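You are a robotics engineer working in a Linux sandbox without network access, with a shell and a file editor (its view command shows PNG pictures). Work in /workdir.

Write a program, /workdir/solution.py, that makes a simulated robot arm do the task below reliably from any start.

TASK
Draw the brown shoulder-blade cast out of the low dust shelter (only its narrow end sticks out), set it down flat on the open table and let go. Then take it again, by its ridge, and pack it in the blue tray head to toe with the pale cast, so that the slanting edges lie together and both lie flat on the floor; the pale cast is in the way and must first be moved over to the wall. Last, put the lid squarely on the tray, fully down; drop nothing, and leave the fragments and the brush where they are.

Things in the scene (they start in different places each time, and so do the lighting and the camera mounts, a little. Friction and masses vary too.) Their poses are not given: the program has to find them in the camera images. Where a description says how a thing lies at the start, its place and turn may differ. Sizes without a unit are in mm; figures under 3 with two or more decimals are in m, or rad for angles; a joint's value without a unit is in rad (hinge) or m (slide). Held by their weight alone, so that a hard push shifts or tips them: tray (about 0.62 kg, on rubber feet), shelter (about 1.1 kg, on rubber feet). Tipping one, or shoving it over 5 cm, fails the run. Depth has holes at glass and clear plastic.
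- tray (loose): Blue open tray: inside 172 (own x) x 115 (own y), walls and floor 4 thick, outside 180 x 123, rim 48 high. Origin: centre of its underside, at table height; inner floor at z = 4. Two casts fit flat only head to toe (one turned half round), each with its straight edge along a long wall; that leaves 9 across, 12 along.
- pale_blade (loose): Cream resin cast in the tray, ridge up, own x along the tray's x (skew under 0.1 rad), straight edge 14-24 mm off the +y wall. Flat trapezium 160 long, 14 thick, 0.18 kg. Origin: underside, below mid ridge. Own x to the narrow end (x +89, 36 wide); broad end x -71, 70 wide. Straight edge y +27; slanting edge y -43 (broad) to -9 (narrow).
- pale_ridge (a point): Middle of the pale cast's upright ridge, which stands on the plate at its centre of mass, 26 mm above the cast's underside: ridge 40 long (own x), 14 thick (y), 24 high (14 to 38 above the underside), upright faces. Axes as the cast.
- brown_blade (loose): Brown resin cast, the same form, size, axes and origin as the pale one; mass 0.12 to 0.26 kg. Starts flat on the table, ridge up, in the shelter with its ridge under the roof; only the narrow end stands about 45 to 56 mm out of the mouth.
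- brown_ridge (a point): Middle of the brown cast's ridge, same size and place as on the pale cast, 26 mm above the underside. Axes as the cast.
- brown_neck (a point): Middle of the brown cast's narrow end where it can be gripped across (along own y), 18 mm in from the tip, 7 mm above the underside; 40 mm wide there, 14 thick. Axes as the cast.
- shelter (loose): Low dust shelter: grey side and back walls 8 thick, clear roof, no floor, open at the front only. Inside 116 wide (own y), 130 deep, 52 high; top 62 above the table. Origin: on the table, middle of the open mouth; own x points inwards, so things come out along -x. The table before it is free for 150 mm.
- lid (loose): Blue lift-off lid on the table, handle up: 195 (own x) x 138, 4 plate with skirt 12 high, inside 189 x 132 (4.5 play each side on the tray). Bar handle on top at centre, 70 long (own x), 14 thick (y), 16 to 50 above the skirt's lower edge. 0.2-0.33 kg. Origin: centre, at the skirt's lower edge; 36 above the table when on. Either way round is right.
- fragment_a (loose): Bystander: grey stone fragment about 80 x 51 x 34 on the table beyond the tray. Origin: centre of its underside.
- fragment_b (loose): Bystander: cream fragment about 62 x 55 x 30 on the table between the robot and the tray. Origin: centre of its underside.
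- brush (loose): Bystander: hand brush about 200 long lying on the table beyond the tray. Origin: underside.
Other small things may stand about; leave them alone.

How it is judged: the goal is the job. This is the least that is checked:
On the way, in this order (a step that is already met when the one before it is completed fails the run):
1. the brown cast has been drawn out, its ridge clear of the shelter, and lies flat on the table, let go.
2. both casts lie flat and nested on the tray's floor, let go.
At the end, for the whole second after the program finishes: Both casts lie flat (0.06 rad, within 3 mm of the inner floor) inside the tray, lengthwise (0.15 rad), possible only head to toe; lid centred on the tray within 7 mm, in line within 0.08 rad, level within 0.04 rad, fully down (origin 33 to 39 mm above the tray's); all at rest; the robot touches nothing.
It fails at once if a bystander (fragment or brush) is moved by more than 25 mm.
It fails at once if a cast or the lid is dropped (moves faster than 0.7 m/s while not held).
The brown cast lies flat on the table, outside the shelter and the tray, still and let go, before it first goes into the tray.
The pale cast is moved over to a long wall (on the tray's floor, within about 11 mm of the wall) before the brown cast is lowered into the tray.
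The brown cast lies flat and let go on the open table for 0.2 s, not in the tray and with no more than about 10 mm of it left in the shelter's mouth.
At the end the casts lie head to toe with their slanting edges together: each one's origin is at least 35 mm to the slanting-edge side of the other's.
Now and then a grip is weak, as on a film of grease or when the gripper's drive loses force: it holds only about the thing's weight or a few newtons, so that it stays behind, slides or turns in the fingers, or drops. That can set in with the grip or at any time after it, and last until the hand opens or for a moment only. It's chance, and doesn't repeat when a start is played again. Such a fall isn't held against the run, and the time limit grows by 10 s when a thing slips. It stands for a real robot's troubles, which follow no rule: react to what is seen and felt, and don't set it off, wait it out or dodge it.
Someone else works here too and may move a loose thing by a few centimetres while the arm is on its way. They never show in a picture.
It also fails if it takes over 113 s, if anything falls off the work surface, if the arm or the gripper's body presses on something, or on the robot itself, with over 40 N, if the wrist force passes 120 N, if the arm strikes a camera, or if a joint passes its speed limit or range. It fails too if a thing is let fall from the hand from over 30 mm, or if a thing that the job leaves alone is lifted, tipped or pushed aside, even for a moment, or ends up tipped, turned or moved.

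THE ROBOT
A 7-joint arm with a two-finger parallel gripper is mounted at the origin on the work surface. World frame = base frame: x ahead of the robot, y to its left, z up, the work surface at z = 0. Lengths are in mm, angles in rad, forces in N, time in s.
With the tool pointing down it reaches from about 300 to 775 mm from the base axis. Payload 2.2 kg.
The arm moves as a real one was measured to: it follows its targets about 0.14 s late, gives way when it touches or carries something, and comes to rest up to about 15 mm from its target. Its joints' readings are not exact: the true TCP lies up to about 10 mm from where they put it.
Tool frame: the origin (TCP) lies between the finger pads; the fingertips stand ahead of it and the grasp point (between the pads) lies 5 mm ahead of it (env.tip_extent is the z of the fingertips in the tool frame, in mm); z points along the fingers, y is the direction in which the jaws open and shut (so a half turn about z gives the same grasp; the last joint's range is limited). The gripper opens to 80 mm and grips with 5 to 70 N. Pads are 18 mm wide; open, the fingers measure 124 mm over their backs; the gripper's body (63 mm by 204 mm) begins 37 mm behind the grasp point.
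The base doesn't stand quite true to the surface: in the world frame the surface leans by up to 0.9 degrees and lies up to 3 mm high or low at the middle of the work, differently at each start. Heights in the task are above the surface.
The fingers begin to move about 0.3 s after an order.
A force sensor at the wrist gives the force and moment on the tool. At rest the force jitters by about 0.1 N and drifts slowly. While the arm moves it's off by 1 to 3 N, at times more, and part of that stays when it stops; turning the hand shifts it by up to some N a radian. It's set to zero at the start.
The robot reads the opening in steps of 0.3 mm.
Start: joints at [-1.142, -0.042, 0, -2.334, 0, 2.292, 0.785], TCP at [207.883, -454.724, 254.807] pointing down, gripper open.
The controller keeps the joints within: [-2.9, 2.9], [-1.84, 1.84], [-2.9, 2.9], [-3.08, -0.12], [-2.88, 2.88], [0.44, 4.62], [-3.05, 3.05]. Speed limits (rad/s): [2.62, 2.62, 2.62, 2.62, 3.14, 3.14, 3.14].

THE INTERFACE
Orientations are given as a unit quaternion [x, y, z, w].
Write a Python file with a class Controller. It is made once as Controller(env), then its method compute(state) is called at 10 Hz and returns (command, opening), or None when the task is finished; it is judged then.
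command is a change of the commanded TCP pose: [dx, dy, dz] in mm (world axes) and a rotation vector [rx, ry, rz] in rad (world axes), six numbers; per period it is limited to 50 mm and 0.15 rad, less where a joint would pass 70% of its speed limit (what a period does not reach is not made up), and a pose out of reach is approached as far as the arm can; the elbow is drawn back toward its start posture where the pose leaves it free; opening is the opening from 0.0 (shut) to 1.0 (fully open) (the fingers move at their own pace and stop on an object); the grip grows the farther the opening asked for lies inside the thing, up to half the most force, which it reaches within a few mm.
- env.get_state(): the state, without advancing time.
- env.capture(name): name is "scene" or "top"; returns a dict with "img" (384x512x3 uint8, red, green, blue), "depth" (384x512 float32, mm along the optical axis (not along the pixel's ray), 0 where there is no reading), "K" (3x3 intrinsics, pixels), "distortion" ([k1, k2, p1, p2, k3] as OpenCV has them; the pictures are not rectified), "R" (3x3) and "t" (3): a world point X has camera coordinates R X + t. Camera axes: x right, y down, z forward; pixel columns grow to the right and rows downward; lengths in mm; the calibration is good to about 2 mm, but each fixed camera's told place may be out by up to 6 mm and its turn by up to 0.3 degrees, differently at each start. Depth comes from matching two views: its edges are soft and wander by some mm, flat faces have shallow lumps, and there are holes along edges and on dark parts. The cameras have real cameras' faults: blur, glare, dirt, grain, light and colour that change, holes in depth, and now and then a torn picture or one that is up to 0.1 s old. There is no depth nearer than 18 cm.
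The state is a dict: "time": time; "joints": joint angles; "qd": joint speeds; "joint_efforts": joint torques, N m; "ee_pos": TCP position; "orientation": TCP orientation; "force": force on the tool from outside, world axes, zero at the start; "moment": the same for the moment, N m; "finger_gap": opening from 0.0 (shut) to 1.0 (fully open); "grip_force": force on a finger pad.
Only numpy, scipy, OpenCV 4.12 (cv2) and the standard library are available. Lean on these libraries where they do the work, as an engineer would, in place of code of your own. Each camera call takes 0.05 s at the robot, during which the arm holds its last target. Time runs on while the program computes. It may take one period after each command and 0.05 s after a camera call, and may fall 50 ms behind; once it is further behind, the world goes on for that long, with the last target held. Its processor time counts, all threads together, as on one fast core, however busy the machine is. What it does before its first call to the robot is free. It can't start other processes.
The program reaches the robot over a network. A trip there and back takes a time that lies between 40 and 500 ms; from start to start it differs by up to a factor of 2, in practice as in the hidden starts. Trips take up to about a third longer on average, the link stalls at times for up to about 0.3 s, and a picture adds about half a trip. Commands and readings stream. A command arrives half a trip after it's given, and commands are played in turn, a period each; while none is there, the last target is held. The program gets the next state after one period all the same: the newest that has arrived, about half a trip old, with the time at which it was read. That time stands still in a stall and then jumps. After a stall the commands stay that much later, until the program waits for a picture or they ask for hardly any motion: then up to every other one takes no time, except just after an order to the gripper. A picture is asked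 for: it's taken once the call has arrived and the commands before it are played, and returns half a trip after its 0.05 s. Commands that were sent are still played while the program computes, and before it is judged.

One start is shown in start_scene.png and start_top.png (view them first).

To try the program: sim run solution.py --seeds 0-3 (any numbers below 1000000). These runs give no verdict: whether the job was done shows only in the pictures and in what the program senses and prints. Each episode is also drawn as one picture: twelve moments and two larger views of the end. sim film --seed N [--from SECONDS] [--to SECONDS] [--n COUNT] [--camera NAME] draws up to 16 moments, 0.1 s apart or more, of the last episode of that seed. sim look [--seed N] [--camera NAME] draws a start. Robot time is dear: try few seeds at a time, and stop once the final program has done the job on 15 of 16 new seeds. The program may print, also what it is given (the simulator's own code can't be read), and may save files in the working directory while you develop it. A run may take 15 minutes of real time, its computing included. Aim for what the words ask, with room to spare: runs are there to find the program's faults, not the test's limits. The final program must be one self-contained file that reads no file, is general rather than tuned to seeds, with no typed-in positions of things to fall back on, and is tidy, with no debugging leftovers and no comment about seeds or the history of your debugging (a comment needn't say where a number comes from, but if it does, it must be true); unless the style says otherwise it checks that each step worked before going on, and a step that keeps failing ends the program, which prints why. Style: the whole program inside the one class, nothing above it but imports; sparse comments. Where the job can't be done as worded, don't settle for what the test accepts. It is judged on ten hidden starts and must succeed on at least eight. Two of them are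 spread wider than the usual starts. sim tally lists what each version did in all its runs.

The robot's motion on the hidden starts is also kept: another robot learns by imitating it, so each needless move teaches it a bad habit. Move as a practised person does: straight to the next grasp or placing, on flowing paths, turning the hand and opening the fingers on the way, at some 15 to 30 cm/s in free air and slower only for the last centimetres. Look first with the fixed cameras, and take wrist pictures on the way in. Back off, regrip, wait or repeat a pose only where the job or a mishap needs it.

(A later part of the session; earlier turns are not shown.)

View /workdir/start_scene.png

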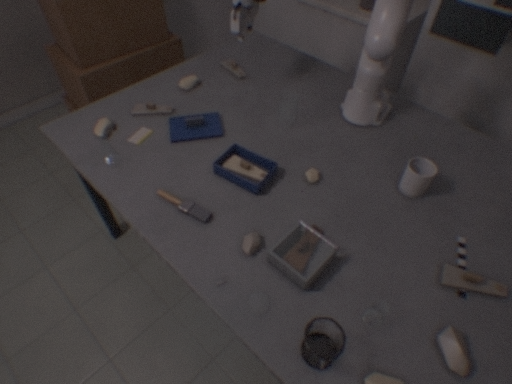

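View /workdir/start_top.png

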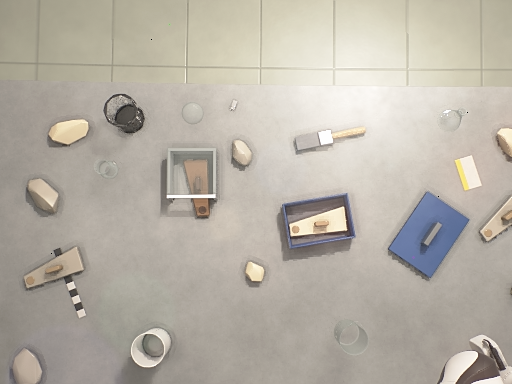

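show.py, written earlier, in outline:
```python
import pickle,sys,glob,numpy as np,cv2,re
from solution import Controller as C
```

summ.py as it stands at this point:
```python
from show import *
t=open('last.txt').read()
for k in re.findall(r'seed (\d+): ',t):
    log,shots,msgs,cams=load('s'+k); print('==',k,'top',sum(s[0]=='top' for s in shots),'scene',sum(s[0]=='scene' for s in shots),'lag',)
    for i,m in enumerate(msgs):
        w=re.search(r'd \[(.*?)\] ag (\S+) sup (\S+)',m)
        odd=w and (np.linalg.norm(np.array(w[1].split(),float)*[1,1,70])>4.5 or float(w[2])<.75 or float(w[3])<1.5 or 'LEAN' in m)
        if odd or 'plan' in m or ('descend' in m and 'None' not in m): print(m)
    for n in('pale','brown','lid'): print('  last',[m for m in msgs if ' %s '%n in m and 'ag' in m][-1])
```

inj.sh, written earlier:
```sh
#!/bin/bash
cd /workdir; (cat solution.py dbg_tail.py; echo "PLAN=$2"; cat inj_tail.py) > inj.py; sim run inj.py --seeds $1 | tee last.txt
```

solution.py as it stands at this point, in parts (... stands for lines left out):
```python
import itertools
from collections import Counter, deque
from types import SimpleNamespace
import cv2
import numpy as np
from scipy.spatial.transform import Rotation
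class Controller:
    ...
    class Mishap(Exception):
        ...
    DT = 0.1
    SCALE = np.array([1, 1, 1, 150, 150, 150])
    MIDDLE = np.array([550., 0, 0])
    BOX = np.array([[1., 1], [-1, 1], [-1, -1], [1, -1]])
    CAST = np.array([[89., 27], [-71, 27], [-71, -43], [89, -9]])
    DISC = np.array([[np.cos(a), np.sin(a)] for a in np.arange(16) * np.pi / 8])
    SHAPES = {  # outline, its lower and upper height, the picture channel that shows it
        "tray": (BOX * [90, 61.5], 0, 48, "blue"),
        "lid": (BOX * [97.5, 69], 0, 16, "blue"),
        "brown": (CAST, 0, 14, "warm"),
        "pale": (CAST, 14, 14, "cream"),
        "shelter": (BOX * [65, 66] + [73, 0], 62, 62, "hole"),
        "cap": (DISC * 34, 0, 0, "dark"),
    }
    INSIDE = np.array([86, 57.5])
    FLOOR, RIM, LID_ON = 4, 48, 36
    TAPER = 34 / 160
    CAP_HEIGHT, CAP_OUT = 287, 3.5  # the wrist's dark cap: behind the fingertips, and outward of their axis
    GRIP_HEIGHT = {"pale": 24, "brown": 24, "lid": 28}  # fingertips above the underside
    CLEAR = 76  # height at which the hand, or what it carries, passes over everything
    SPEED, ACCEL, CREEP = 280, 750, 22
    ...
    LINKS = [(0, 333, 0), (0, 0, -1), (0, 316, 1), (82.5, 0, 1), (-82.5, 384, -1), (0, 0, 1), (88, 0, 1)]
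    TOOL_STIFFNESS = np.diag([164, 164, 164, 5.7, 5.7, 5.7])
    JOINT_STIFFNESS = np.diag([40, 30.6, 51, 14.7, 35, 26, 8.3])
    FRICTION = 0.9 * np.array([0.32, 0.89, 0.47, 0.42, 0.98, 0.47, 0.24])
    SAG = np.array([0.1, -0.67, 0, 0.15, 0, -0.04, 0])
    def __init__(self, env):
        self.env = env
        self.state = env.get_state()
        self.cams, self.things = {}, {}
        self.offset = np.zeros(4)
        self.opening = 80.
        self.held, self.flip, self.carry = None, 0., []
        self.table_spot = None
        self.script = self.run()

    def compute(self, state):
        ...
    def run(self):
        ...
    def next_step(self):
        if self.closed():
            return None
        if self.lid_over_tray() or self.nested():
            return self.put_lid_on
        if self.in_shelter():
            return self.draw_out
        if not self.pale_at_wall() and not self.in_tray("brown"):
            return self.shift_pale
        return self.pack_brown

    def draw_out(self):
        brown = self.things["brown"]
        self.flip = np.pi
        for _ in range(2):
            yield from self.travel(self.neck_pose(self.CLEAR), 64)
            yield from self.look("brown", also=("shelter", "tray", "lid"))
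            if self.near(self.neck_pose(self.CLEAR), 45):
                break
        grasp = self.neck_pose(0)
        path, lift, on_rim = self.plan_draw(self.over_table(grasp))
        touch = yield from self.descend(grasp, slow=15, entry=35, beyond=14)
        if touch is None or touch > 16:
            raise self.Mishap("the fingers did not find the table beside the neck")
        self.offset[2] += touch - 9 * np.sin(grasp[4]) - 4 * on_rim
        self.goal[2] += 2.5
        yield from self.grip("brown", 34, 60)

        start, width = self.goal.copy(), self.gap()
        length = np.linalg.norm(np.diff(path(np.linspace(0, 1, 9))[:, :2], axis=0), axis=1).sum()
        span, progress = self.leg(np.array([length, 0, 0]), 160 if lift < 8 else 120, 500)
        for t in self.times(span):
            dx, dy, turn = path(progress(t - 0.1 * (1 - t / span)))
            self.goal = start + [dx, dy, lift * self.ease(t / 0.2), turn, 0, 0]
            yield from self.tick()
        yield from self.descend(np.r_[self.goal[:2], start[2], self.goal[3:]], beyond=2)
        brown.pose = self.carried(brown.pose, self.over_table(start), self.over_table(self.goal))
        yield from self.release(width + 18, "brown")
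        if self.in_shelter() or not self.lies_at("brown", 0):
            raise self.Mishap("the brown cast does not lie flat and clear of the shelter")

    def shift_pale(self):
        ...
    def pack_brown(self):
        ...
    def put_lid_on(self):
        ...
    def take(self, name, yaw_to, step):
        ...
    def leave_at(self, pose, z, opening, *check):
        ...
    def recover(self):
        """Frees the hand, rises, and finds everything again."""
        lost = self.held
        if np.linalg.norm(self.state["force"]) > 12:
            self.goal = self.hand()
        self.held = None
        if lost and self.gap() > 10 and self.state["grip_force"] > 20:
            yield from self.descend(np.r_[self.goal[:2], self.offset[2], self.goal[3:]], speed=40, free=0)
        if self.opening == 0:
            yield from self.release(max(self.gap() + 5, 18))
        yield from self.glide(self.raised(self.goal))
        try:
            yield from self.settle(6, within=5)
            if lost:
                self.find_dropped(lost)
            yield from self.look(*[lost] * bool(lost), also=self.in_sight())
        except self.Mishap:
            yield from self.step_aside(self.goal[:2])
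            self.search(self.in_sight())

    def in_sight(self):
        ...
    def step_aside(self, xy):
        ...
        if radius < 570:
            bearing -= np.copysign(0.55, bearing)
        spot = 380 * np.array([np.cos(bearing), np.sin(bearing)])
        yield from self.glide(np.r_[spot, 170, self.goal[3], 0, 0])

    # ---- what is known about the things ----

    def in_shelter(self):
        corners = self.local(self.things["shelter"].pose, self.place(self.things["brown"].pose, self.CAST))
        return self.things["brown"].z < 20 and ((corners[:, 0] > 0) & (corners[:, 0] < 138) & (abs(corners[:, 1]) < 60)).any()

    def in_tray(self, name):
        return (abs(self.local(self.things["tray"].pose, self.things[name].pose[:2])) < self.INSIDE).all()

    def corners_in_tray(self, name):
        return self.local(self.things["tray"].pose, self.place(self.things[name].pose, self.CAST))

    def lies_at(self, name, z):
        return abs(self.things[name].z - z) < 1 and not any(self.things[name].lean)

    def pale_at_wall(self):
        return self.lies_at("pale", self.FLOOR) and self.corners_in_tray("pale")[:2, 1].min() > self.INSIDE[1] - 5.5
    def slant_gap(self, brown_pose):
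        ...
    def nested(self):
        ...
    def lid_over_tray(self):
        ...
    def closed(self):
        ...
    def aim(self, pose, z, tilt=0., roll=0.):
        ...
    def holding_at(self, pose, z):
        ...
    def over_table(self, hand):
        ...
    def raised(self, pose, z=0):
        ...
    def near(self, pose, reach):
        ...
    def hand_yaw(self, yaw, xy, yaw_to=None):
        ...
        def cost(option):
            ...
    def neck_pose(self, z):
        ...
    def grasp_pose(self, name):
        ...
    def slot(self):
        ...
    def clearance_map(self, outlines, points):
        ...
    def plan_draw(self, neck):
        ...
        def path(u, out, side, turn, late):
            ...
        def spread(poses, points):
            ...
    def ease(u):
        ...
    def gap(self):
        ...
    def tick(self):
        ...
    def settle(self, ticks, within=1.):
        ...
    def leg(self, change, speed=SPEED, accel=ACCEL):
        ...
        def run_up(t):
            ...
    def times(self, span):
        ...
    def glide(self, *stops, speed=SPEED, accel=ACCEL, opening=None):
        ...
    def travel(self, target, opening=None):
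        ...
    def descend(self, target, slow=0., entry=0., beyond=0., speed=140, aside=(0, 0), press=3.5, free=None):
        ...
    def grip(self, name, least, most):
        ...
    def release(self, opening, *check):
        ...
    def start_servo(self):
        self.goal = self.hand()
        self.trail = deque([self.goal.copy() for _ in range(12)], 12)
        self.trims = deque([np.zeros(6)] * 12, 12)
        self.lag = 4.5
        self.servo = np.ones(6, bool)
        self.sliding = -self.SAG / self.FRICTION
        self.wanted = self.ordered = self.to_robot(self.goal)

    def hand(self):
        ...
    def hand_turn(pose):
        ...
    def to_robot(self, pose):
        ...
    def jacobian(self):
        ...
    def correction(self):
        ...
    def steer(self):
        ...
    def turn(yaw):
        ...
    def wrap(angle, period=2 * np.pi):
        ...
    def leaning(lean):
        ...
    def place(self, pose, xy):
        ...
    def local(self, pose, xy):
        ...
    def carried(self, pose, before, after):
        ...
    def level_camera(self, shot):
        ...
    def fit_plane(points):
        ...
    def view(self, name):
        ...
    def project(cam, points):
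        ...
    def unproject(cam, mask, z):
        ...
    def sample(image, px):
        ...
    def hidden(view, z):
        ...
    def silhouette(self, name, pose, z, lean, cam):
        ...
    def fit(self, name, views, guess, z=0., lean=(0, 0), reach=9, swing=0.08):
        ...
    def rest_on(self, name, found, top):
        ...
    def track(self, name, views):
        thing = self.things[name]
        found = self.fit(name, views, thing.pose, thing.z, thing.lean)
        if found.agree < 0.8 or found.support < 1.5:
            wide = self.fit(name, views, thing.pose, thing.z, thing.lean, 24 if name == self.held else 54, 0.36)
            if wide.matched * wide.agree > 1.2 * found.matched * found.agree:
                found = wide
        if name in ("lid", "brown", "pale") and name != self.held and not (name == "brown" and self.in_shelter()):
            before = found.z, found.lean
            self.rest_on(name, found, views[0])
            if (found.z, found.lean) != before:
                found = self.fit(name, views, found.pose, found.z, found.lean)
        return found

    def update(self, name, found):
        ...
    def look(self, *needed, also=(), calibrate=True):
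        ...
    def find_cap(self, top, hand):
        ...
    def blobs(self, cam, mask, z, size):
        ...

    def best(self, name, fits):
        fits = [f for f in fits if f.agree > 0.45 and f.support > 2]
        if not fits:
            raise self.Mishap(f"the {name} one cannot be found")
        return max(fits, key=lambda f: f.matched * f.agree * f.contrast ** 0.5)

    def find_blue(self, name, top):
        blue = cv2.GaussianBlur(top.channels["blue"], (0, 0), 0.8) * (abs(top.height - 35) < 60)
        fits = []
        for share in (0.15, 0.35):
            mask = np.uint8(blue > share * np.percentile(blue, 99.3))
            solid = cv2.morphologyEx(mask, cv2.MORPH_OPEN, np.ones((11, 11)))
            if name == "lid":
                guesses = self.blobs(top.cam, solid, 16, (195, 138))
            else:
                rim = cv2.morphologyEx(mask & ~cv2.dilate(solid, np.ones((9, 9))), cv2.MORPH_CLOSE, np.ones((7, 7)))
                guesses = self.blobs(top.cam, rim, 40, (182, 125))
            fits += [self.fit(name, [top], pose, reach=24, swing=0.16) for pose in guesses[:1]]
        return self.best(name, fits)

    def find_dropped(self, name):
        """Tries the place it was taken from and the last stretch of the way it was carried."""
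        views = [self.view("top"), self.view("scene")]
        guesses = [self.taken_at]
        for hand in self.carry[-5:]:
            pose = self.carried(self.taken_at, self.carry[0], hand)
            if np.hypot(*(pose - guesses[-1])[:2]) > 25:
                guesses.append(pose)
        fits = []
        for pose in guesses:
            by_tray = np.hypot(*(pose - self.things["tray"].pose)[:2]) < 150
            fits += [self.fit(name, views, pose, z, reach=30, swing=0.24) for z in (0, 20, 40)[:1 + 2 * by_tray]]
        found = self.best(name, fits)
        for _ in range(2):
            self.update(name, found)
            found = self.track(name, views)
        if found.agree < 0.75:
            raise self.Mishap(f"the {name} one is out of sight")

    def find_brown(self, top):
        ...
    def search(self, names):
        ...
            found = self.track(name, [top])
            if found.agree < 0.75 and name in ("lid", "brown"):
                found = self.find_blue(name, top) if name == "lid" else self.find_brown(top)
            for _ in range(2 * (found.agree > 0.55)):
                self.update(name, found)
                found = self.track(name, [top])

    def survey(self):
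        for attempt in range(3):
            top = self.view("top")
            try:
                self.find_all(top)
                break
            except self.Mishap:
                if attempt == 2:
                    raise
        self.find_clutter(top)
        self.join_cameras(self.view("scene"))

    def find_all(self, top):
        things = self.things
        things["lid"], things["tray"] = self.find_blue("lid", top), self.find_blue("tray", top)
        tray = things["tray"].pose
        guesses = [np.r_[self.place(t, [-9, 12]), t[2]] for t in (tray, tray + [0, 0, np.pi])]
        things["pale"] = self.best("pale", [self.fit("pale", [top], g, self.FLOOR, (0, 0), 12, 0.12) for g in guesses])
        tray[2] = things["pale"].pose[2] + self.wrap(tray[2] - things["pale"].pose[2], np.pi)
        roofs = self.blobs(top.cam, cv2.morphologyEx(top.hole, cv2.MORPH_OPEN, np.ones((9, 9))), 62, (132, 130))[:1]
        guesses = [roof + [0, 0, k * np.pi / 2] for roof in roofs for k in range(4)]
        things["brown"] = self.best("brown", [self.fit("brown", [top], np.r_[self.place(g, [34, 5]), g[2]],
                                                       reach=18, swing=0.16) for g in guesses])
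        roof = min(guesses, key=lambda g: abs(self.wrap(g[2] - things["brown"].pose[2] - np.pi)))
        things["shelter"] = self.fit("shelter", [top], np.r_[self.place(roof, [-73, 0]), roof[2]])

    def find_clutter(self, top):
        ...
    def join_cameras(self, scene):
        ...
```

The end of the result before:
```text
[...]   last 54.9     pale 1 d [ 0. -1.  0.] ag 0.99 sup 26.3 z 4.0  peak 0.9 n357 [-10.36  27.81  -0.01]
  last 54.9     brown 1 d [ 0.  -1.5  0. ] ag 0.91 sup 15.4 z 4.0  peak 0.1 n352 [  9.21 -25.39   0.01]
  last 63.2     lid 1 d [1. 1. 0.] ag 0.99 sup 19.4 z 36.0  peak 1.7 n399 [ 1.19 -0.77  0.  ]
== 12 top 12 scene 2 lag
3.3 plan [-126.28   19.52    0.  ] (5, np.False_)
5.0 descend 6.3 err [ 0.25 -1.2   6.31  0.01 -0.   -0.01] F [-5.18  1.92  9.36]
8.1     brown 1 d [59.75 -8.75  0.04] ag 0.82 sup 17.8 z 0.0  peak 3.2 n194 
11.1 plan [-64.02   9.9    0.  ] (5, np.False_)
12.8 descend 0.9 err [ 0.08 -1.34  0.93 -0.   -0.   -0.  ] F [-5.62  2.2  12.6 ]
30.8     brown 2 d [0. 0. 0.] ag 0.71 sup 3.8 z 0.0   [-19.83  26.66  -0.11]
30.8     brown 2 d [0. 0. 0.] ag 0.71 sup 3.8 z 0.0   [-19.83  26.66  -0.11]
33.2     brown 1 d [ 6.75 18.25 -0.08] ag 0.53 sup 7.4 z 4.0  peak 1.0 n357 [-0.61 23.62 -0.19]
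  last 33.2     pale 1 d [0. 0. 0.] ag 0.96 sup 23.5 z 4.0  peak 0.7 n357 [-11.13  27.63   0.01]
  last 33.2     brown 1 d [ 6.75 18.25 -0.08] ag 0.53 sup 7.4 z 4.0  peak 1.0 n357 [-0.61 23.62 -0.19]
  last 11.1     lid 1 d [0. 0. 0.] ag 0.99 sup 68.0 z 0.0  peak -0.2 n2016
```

```bash
cd /workdir; python3 show.py s10 p 26 56; cp pics/a.png pics/b.png; python3 show.py s12 p 26 40;  python3 show.py s10 m | sed -n '/^2[6-9]/p;/^3[0-7]/p'
```

View /workdir/pics/b.png

View /workdir/pics/film_44_12.png

```text
26.0 INJECT brown 190
28.4     brown 2 d [0. 0. 0.] ag 0.86 sup 16.9 z 0.0   
28.4     brown 2 d [0. 0. 0.] ag 0.86 sup 16.9 z 0.0   
28.9 cap [ 7.46  4.92  4.71 -0.  ] -> [ 3.96  5.92  4.71 -0.  ] dz 9.8 err [-0.57 -1.8   0.32  0.01 -0.01 -0.  ]
28.9     tray 1 d [0.25 1.25 0.  ] ag 0.94 sup 10.9 z 0.0   
28.9     pale 1 d [48.5 49.5  0. ] ag 0.50 sup 0.0 z 4.0  peak -5.2 n137 [49.12 -9.79 -0.01]
28.9     brown 1 d [0. 0. 0.] ag 0.93 sup 17.1 z 0.0   
28.9     lid 1 d [-0.25  0.25  0.  ] ag 0.99 sup 68.0 z 0.0  peak 0.1 n2016 
30.7 cap [ 3.96  5.92  4.71 -0.  ] -> [ 7.46  5.67  4.71 -0.  ] dz 8.3 err [ 0.12 -3.39 -1.05  0.01 -0.   -0.  ]
30.7     shelter 1 d [0.  0.5 0. ] ag 0.99 sup 17.5 z 0.0   
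30.7     tray 1 d [0.   0.25 0.  ] ag 0.96 sup 54.5 z 0.0   
30.7     lid 1 d [0. 0. 0.] ag 0.99 sup 68.0 z 0.0  peak -0.3 n2016 
30.7     brown 1 d [-1.75 -1.75 -0.  ] ag 0.99 sup 9.9 z 0.0   
30.7 plan [-26.18 -64.14   0.  ] (5, np.False_)
32.6 descend 1.1 err [ 0.1   0.11  1.12 -0.01  0.    0.  ] F [-6.5   2.06 11.1 ]
33.4 grip brown 40.5 34.4 err [ 1.52 -0.57  0.23  0.    0.   -0.  ] F [-0.24 -0.81 -0.06]
34.6 descend None err [-2.39 -3.75  4.49  0.   -0.   -0.  ] F [-0.06 -1.61 -1.62]
35.0     brown 1 d [-2.25  6.25  0.05] ag 0.99 sup 9.5 z 27.3 LEAN 0.28 0.24 peak 42.9 n264 
36.9 cap [ 7.46  5.67  4.49 -0.  ] -> [ 8.71  3.67  4.49 -0.  ] dz 11.1 err [-4.05  2.51 -1.05 -0.   -0.    0.01]
36.9     tray 1 d [0. 0. 0.] ag 0.99 sup 60.0 z 0.0   
36.9     pale 1 d [ 0.   -0.25  0.  ] ag 0.93 sup 26.3 z 4.0  peak -0.2 n357 [-9.71 27.18 -0.01]
36.9     brown 1 d [4.5 0.5 0. ] ag 0.99 sup 16.7 z 0.0  peak 1.8 n284 
36.9     lid 1 d [0. 0. 0.] ag 0.99 sup 68.0 z 0.0  peak -0.7 n2016
```

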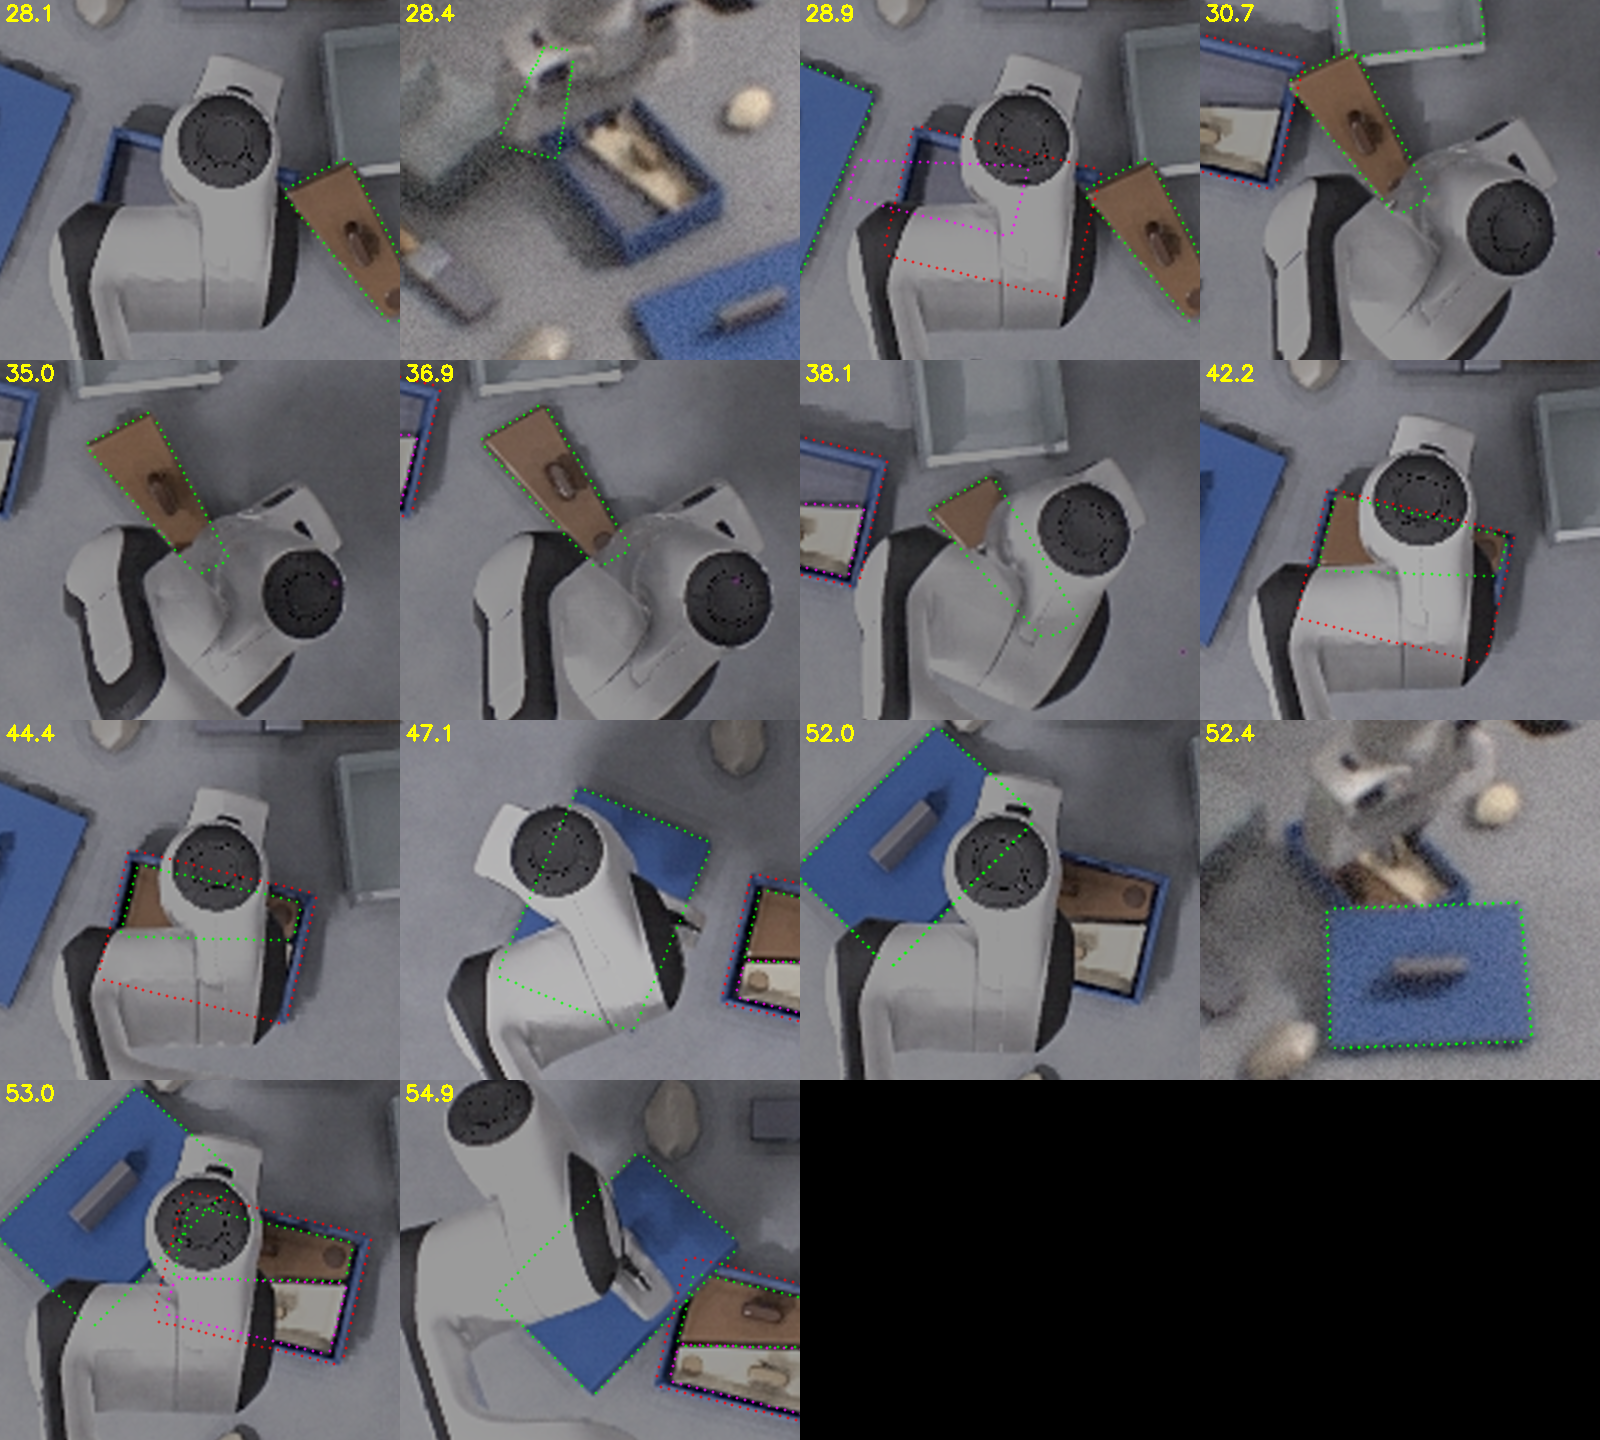

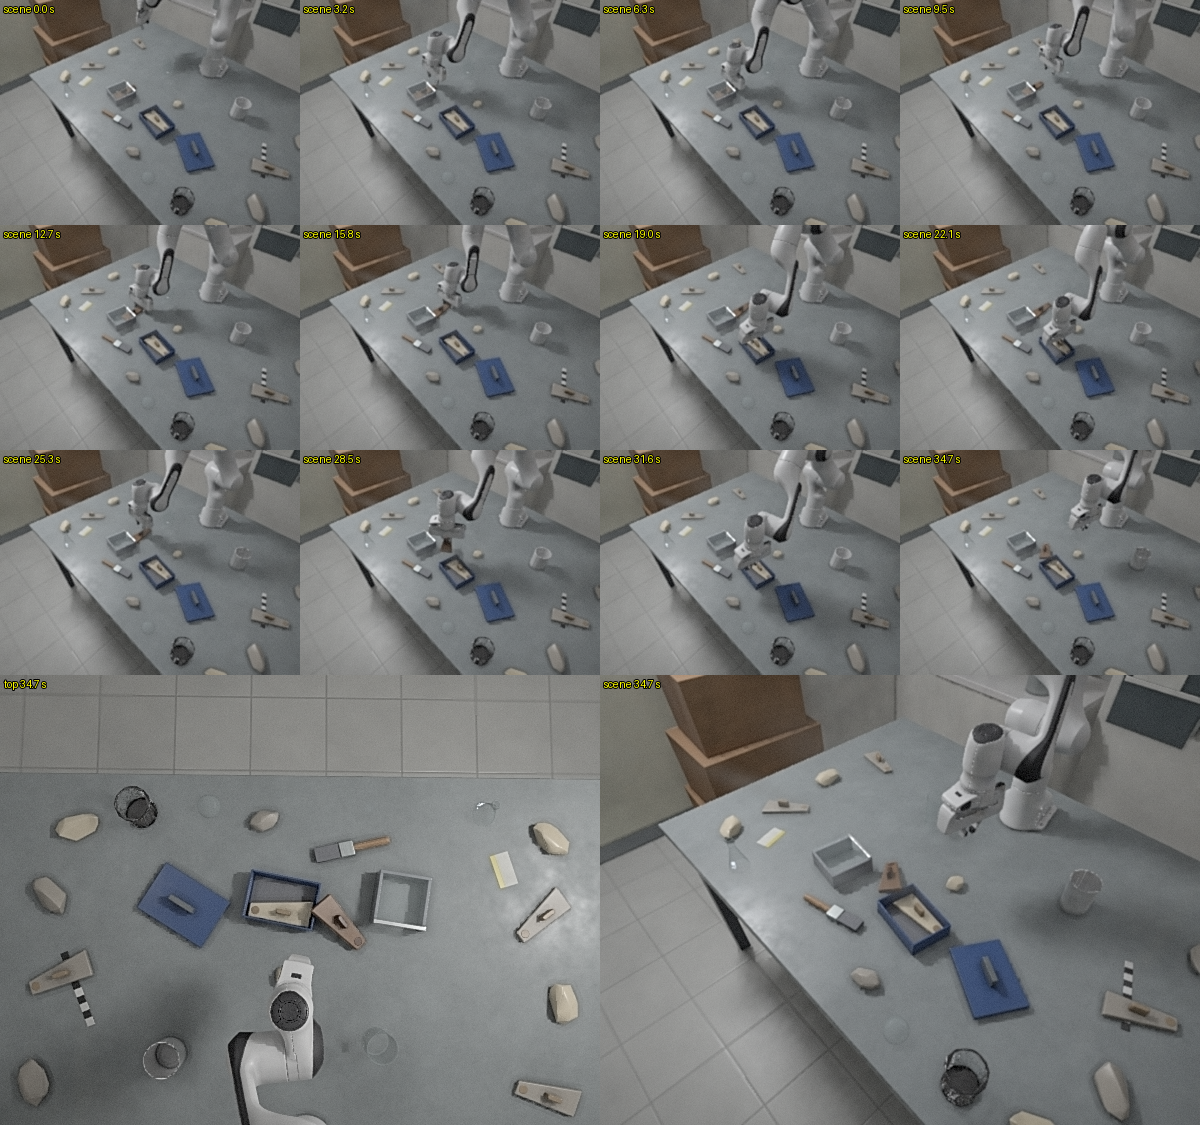

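```bash
cd /workdir; python3 - <<'E'
s=open('solution.py').read()
def R(a,b):
    global s
    assert s.count(a)>=1,a
    s=s.replace(a,b)
def B(a,b,new):
    global s
    i=s.index(a); j=s.index(b,i); s=s[:i]+new+s[j:]
B("    def find_dropped(","    def survey",'''    def alight(self, name, views, guess):
        """Fits a thing of unknown height and lean, taking turns between depth and outline."""
        found = SimpleNamespace(pose=guess, z=10, lean=(0, 0))
        for reach, swing in ((27, 0.28), (12, 0.12), (6, 0.04)):
            found = self.fit(name, views, found.pose, found.z, found.lean, reach, swing)
            self.rest_on(name, found, views[0])
        found = self.fit(name, views, found.pose, found.z, found.lean)
        if name == "brown":
            browner = self.warmth(found, views[0]) > 1.3 * self.warmth(self.things["pale"], views[0], 20)
            found.agree *= browner
        return found

    def warmth(self, cast, top, percentile=50):
        points = self.place(cast.pose, np.mgrid[-60:81:10, 0:21:10].reshape(2, -1).T)
        px = self.project(top.cam, np.c_[points, np.full(len(points), cast.z + 14)])
        shown = self.sample(top.channels["warm"], px)[self.sample(self.hidden(top, 110), px) < 0.5]
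        return np.percentile(shown, percentile) if shown.size else 0

    def find_dropped(self, name):
        """Tries the place it was taken from, then the last stretch of the way it was carried."""
        views = [self.view("top"), self.view("scene")]
        guesses = [self.taken_at]
        for hand in self.carry[-7:]:
            pose = self.carried(self.taken_at, self.carry[0], hand)
            if np.hypot(*(pose - guesses[-1])[:2]) > 30:
                guesses.append(pose)
        found = self.best(name, [self.alight(name, views, pose) for pose in guesses])
        if found.agree < 0.8 or found.support < 6:
            raise self.Mishap(f"the {name} one is out of sight")
        self.update(name, found)

    def search(self, names):
        """Finds things that are no longer near their last poses; the arm must be out of the way."""
        top = self.view("top")
        for name in names:
            fits = [self.track(name, [top])]
            if name == "lid" and fits[0].agree < 0.85:
                fits += [self.alight(name, [top], pose) for pose in self.blue_guesses(name, top)]
            elif name == "brown" and not self.ridge_under_roof():
                warm = cv2.GaussianBlur(top.channels["warm"], (0, 0), 1)
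                patches = [pose for share in (0.35, 0.55, 0.75)
                           for pose in self.blobs(top.cam, warm > share * np.percentile(warm, 99.7), 25, (160, 68))[:5]
                           if np.hypot(*(pose - self.carry[-1])[:2]) < 250]
                guesses = [np.r_[self.place(p + [0, 0, a], [-9, 8]), p[2] + a] for p in patches for a in (0, np.pi)]
                fits = [self.alight(name, [top], pose) for pose in [fits[0].pose] + guesses]
            if name != "pale" or fits[0].agree > 0.55:
                self.update(name, self.best(name, fits))

''')
B("    def find_blue(","    def alight",'''    def blue_guesses(self, name, top):
        """The lid is a solid blue patch, the tray a thin blue ring."""
        blue = cv2.GaussianBlur(top.channels["blue"], (0, 0), 0.8) * (abs(top.height - 35) < 60)
        for share in (0.15, 0.35):
            mask = np.uint8(blue > share * np.percentile(blue, 99.3))
            solid = cv2.morphologyEx(mask, cv2.MORPH_OPEN, np.ones((11, 11)))
            ring = cv2.morphologyEx(mask & ~cv2.dilate(solid, np.ones((9, 9))), cv2.MORPH_CLOSE, np.ones((7, 7)))
            patch = (solid, 16, (195, 138)) if name == "lid" else (ring, 40, (182, 125))
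            yield from self.blobs(top.cam, *patch)[:1]

''')
R('''        things["lid"], things["tray"] = self.find_blue("lid", top), self.find_blue("tray", top)
''','''        for name in ("lid", "tray"):
            guesses = self.blue_guesses(name, top)
            things[name] = self.best(name, [self.fit(name, [top], g, reach=24, swing=0.16) for g in guesses])
''')
R('''(name == "brown" and self.in_shelter())''','''(name == "brown" and self.ridge_under_roof())''')
B("    def in_shelter(","    def in_tray",'''    def in_shelter(self):
        brown = self.things["brown"]
        x, y = self.local(self.things["shelter"].pose, self.place(brown.pose, self.CAST)).T
        return brown.z < 12 and ((x > 0) & (x < 138) & (abs(y) < 60)).any()

    def ridge_under_roof(self):
        x, y = self.local(self.things["shelter"].pose, self.things["brown"].pose[:2])
        return self.in_shelter() and x > -35 and abs(y) < 60

''')
R('''        if self.in_shelter() or not self.lies_at("brown", 0):
            raise self.Mishap("the brown cast does not lie flat and clear of the shelter")''','''        if self.in_shelter():
            raise self.Mishap("the brown cast is not clear of the shelter")''')
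R('''        yield from self.descend(np.r_[self.goal[:2], start[2], self.goal[3:]], beyond=2)
''','''        yield from self.descend(np.r_[self.goal[:2], start[2], self.goal[3:]], beyond=2)
        yield from self.settle(3, within=9)
''')
R('''        self.held, self.flip, self.carry = None, 0., []''','''        self.held, self.flip, self.carry, self.taken_at = None, 0., [], None''')
R('''        self.goal = self.hand()
        self.trail =''','''        self.goal = self.hand()
        self.carry = [self.over_table(self.goal)]
        self.trail =''')
R("np.hypot(*(pose - self.carry[-1])[:2]) < 250","np.hypot(*(pose - self.things[name].pose)[:2]) < 150 or np.hypot(*(pose - self.carry[-1])[:2]) < 250")
open('solution.py','w').write(s)
E
cat > rep.py <<'E'
from show import *
import time
np.set_printoptions(precision=2)
log,shots,msgs,cams=load(sys.argv[1])
class E:
    tip_extent=13.6
    def __init__(s): s.q=[]
    def capture(s,n): s.c=s.q.pop(0); assert s.c[0]==n; return s.c[1]
    def get_state(s): return log[0][0]
e=E(); c=C(e); e.q=shots[:2]; c.survey(); c.start_servo()
t0=float(sys.argv[2])
for sh in shots:
    if sh[2]['time']<t0:
        for n,p,z,l in sh[3]: c.things[n].pose=p
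c.taken_at=c.things['brown'].pose; c.carry=[c.over_table(l[2]) for l in log if l[6]=='brown' and t0-3<l[0]['time']<t0+.3 ]
later=[s for s in shots if s[2]['time']>t0]
for f,q in ((lambda:c.find_dropped('brown'),later[:2]),(lambda:c.search(c.in_sight()),later[2:3])):
    e.q=list(q); t=time.process_time()
    try: f(); b=c.things['brown']; print(b.pose,b.z,b.lean,b.support)
    except C.Mishap as m: print(m)
    print(time.process_time()-t)
E
OMP_NUM_THREADS=1 python3 rep.py s12 29.1;./inj.sh 12,13 '[("brown",190),("brown",110),("lid",100)]'; python3 summ.py
```

```text
[561.43 -73.66   3.82] 27.632392193632334 (np.float64(0.2415346786179341), np.float64(-0.22407682389531125)) 20.977402828159665
0.30214654100000005
[561.26 -73.2    3.81] 28.23007177821671 (np.float64(0.23531188486864538), np.float64(-0.29594454299706346)) 26.451796812786167
0.16803732699999996
seed 12: ran (45.59 s, 0.67 s of it while the program computed)
  peaks (forces smoothed over 0.04 s; joint_speed as a share of its limit): {'wrist_N': 10.52, 'joint_speed': 0.25}
  printed:
    21.8 s, pack_brown: the brown one slipped from the fingers
    28.6 s, shift_pale: the fingers closed to 1 mm on the pale one
    33.2 s, shift_pale: the fingers closed to 1 mm on the pale one
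    37.8 s, shift_pale: the fingers closed to 1 mm on the pale one
    42.4 s, shift_pale: the fingers closed to 1 mm on the pale one
    Stopped: shift_pale keeps failing: the fingers closed to 1 mm on the pale one
    /workdir/data/r1799215542638030173.pkl
seed 13: ran (45.66 s, 2.1 s of it while the program computed)
  peaks (forces smoothed over 0.04 s; joint_speed as a share of its limit): {'wrist_N': 11.62, 'joint_speed': 0.47}
  printed:
    19.9 s, pack_brown: the brown one slipped from the fingers
    26.9 s, pack_brown: the brown one slipped from the fingers
    35.0 s, pack_brown: the fingers closed to 1 mm on the brown one
    39.1 s, pack_brown: the fingers closed to 1 mm on the brown one
    43.1 s, pack_brown: the fingers closed to 1 mm on the brown one
    Stopped: pack_brown keeps failing: the fingers closed to 1 mm on the brown one
    /workdir/data/r1799215542850725795.pkl
seed 12 drawn, picture: /workdir/pics/film_46_12.png
seed 13 drawn, picture: /workdir/pics/film_46_13.png
2 run
== 12 top 18 scene 2 lag
3.3 plan [-125.71   18.92    0.  ] (5, np.False_)
5.0 descend 6.3 err [ 0.25 -1.2   6.34  0.01 -0.   -0.01] F [-5.27  1.88  9.4 ]
8.0     brown 1 d [0.25 4.75 0.05] ag 0.99 sup 14.8 z 0.0  peak 2.3 n248 
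24.2     pale 1 d [  3.75 -57.     0.  ] ag 0.55 sup 5.0 z 42.1 LEAN -0.00 0.10 peak 40.7 n168 [-66.44  12.21   0.  ]
24.2     brown 1 d [0. 0. 0.] ag 0.99 sup 21.8 z 28.3 LEAN 0.25 -0.29 peak 41.2 n357 
25.6     pale 1 d [-11.   54.5  -0. ] ag 0.96 sup 6.3 z 42.1 LEAN -0.00 0.10  [-15.07  33.48  -0.  ]
25.6     brown 1 d [ 0.25 -0.5   0.  ] ag 0.98 sup 7.1 z 24.1 LEAN 0.19 -0.12 peak 15.4 n143 
26.8     pale 1 d [0.25 0.25 0.  ] ag 0.83 sup 2.2 z 42.1 LEAN -0.00 0.10  [-14.78  33.29  -0.  ]
26.8     brown 1 d [ 0.25  0.75 -0.  ] ag 0.99 sup 22.6 z 30.0 LEAN 0.26 -0.26 peak 44.4 n354 
30.3     pale 1 d [0. 0. 0.] ag 0.92 sup 2.8 z 42.1 LEAN -0.00 0.10  [-14.78  33.29  -0.  ]
30.3     brown 1 d [ 0.   -0.25  0.  ] ag 0.99 sup 20.7 z 28.8 LEAN 0.25 -0.25 peak 41.1 n352 
31.4     pale 1 d [ 0.   -0.25  0.  ] ag 0.90 sup 2.3 z 42.1 LEAN -0.00 0.10  [-15.02  33.24  -0.  ]
31.4     brown 1 d [-0.25  0.25  0.  ] ag 0.99 sup 21.2 z 29.5 LEAN 0.26 -0.26 peak 42.2 n350 
34.9     pale 1 d [0.  0.5 0. ] ag 0.84 sup 2.7 z 42.1 LEAN -0.00 0.10  [-14.53  33.33  -0.  ]
34.9     brown 1 d [ 0.   -0.25  0.  ] ag 0.99 sup 22.3 z 29.2 LEAN 0.26 -0.25 peak 42.2 n355 
36.0     pale 1 d [ 0.   -0.25  0.  ] ag 0.91 sup 2.3 z 42.1 LEAN -0.00 0.10  [-14.78  33.29  -0.  ]
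36.0     brown 1 d [0.   0.25 0.  ] ag 0.99 sup 21.3 z 29.6 LEAN 0.25 -0.28 peak 42.1 n346 
39.5     pale 1 d [0.   0.25 0.  ] ag 0.82 sup 2.9 z 42.1 LEAN -0.00 0.10  [-14.53  33.33  -0.  ]
39.5     brown 1 d [-0.5  0.   0. ] ag 0.99 sup 21.2 z 29.6 LEAN 0.22 -0.33 peak 40.9 n346 
40.6     pale 1 d [ 0.   -0.25  0.  ] ag 0.90 sup 2.1 z 42.1 LEAN -0.00 0.10  [-14.78  33.29  -0.  ]
40.6     brown 1 d [ 0.5  -0.25  0.  ] ag 0.99 sup 19.4 z 29.1 LEAN 0.26 -0.25 peak 41.8 n347 
44.1     pale 1 d [0.   1.25 0.  ] ag 0.91 sup 2.4 z 42.1 LEAN -0.00 0.10  [-13.55  33.53  -0.  ]
44.1     brown 1 d [0.   0.25 0.  ] ag 0.99 sup 21.9 z 28.3 LEAN 0.26 -0.33 peak 41.8 n352 
  last 44.1     pale 1 d [0.   1.25 0.  ] ag 0.91 sup 2.4 z 42.1 LEAN -0.00 0.10  [-13.55  33.53  -0.  ]
  last 44.1     brown 1 d [0.   0.25 0.  ] ag 0.99 sup 21.9 z 28.3 LEAN 0.26 -0.33 peak 41.8 n352 
  last 44.1     lid 1 d [0. 0. 0.] ag 0.99 sup 68.0 z 0.0  peak 0.6 n2016 
== 13 top 18 scene 3 lag
3.0 plan [-117.24   23.64    0.  ] (5, np.False_)
4.7 descend 4.3 err [ 0.03  0.07  4.29 -0.    0.    0.  ] F [-4.34  2.23  7.27]
21.7     pale 1 d [57.25 -5.25 -0.04] ag 0.64 sup 0.8 z 4.0  peak -11.2 n158 [ -8.07 -30.31  -0.04]
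30.1     pale 1 d [5.   2.25 0.01] ag 0.70 sup 16.0 z 17.4 LEAN 0.13 -0.60 peak 31.6 n357 [-10.28  22.93  -0.  ]
30.1     brown 1 d [-37.75  26.75   0.25] ag 0.11 sup 2.9 z 6.2 LEAN 0.25 -0.60 peak 35.5 n357 
32.2     pale 1 d [-0.25  2.25  0.  ] ag 0.58 sup 3.2 z 17.4 LEAN 0.13 -0.60  [-8.09 23.5  -0.  ]
32.2     brown 1 d [2.25 6.75 0.  ] ag 0.90 sup 3.9 z 49.6 LEAN -0.00 -0.15 peak 46.6 n63 [-10.72  -7.82  -0.37]
36.1     pale 1 d [0. 0. 0.] ag 0.00 sup 0.0 z 17.4 LEAN 0.13 -0.60  [-8.09 23.5  -0.  ]
36.1     brown 1 d [-8.5  -5.25  0.  ] ag 0.86 sup 2.1 z 49.6 LEAN -0.00 -0.15  [-17.14  -0.17  -0.37]
37.2     pale 1 d [0. 0. 0.] ag 0.00 sup 0.0 z 17.4 LEAN 0.13 -0.60  [-8.09 23.5  -0.  ]
37.2     brown 1 d [-0.75  0.    0.  ] ag 0.88 sup 1.9 z 49.6 LEAN -0.00 -0.15  [-17.25   0.57  -0.37]
40.2     pale 1 d [ 57.   -10.5   -0.21] ag 0.73 sup 0.5 z 17.4 LEAN 0.13 -0.60  [-10.25 -34.42  -0.21]
40.2     brown 1 d [0.   1.25 0.  ] ag 0.91 sup 2.9 z 49.6 LEAN -0.00 -0.15  [-16.01   0.75  -0.37]
41.2     pale 1 d [57.   -9.   -0.21] ag 0.95 sup 0.6 z 17.4 LEAN 0.13 -0.60  [ -8.77 -34.2   -0.21]
41.2     brown 1 d [ 0.   -0.25  0.  ] ag 0.89 sup 2.5 z 49.6 LEAN -0.00 -0.15  [-16.26   0.72  -0.37]
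44.2     pale 1 d [55.25 -9.25 -0.21] ag 0.81 sup 0.5 z 17.4 LEAN 0.13 -0.60  [ -9.27 -32.51  -0.21]
44.2     brown 1 d [1. 8. 0.] ag 0.91 sup 3.0 z 49.6 LEAN -0.00 -0.15  [-8.2   0.88 -0.37]
  last 44.2     pale 1 d [55.25 -9.25 -0.21] ag 0.81 sup 0.5 z 17.4 LEAN 0.13 -0.60  [ -9.27 -32.51  -0.21]
  last 44.2     brown 1 d [1. 8. 0.] ag 0.91 sup 3.0 z 49.6 LEAN -0.00 -0.15  [-8.2   0.88 -0.37]
  last 44.2     lid 1 d [0.25 0.   0.  ] ag 0.99 sup 68.0 z 0.0  peak 0.4 n2016
```

```bash
cd /workdir; python3 show.py s13 p 26 38; python3 show.py s13 m | sed -n '/^2[6-9]/p;/^3[0-3]/p'
```

View /workdir/pics/a.png

```text
26.0 INJECT brown 110
30.1     tray 1 d [-1.    0.25  0.  ] ag 0.92 sup 48.9 z 0.0   
30.1     pale 1 d [5.   2.25 0.01] ag 0.70 sup 16.0 z 17.4 LEAN 0.13 -0.60 peak 31.6 n357 [-10.28  22.93  -0.  ]
30.1     brown 1 d [-37.75  26.75   0.25] ag 0.11 sup 2.9 z 6.2 LEAN 0.25 -0.60 peak 35.5 n357 
30.1     lid 1 d [0.25 0.   0.  ] ag 0.99 sup 68.0 z 0.0  peak 1.0 n2016 
32.2 cap [0.33 2.5  2.77 0.  ] -> [-0.67  0.75  2.77  0.  ] dz 11.6 err [ 0.68 -0.11 -4.42  0.01  0.01  0.01]
32.2     tray 1 d [0.25 0.   0.  ] ag 0.75 sup 7.2 z 0.0   
32.2     pale 1 d [-0.25  2.25  0.  ] ag 0.58 sup 3.2 z 17.4 LEAN 0.13 -0.60  [-8.09 23.5  -0.  ]
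32.2     brown 1 d [2.25 6.75 0.  ] ag 0.90 sup 3.9 z 49.6 LEAN -0.00 -0.15 peak 46.6 n63 [-10.72  -7.82  -0.37]
```

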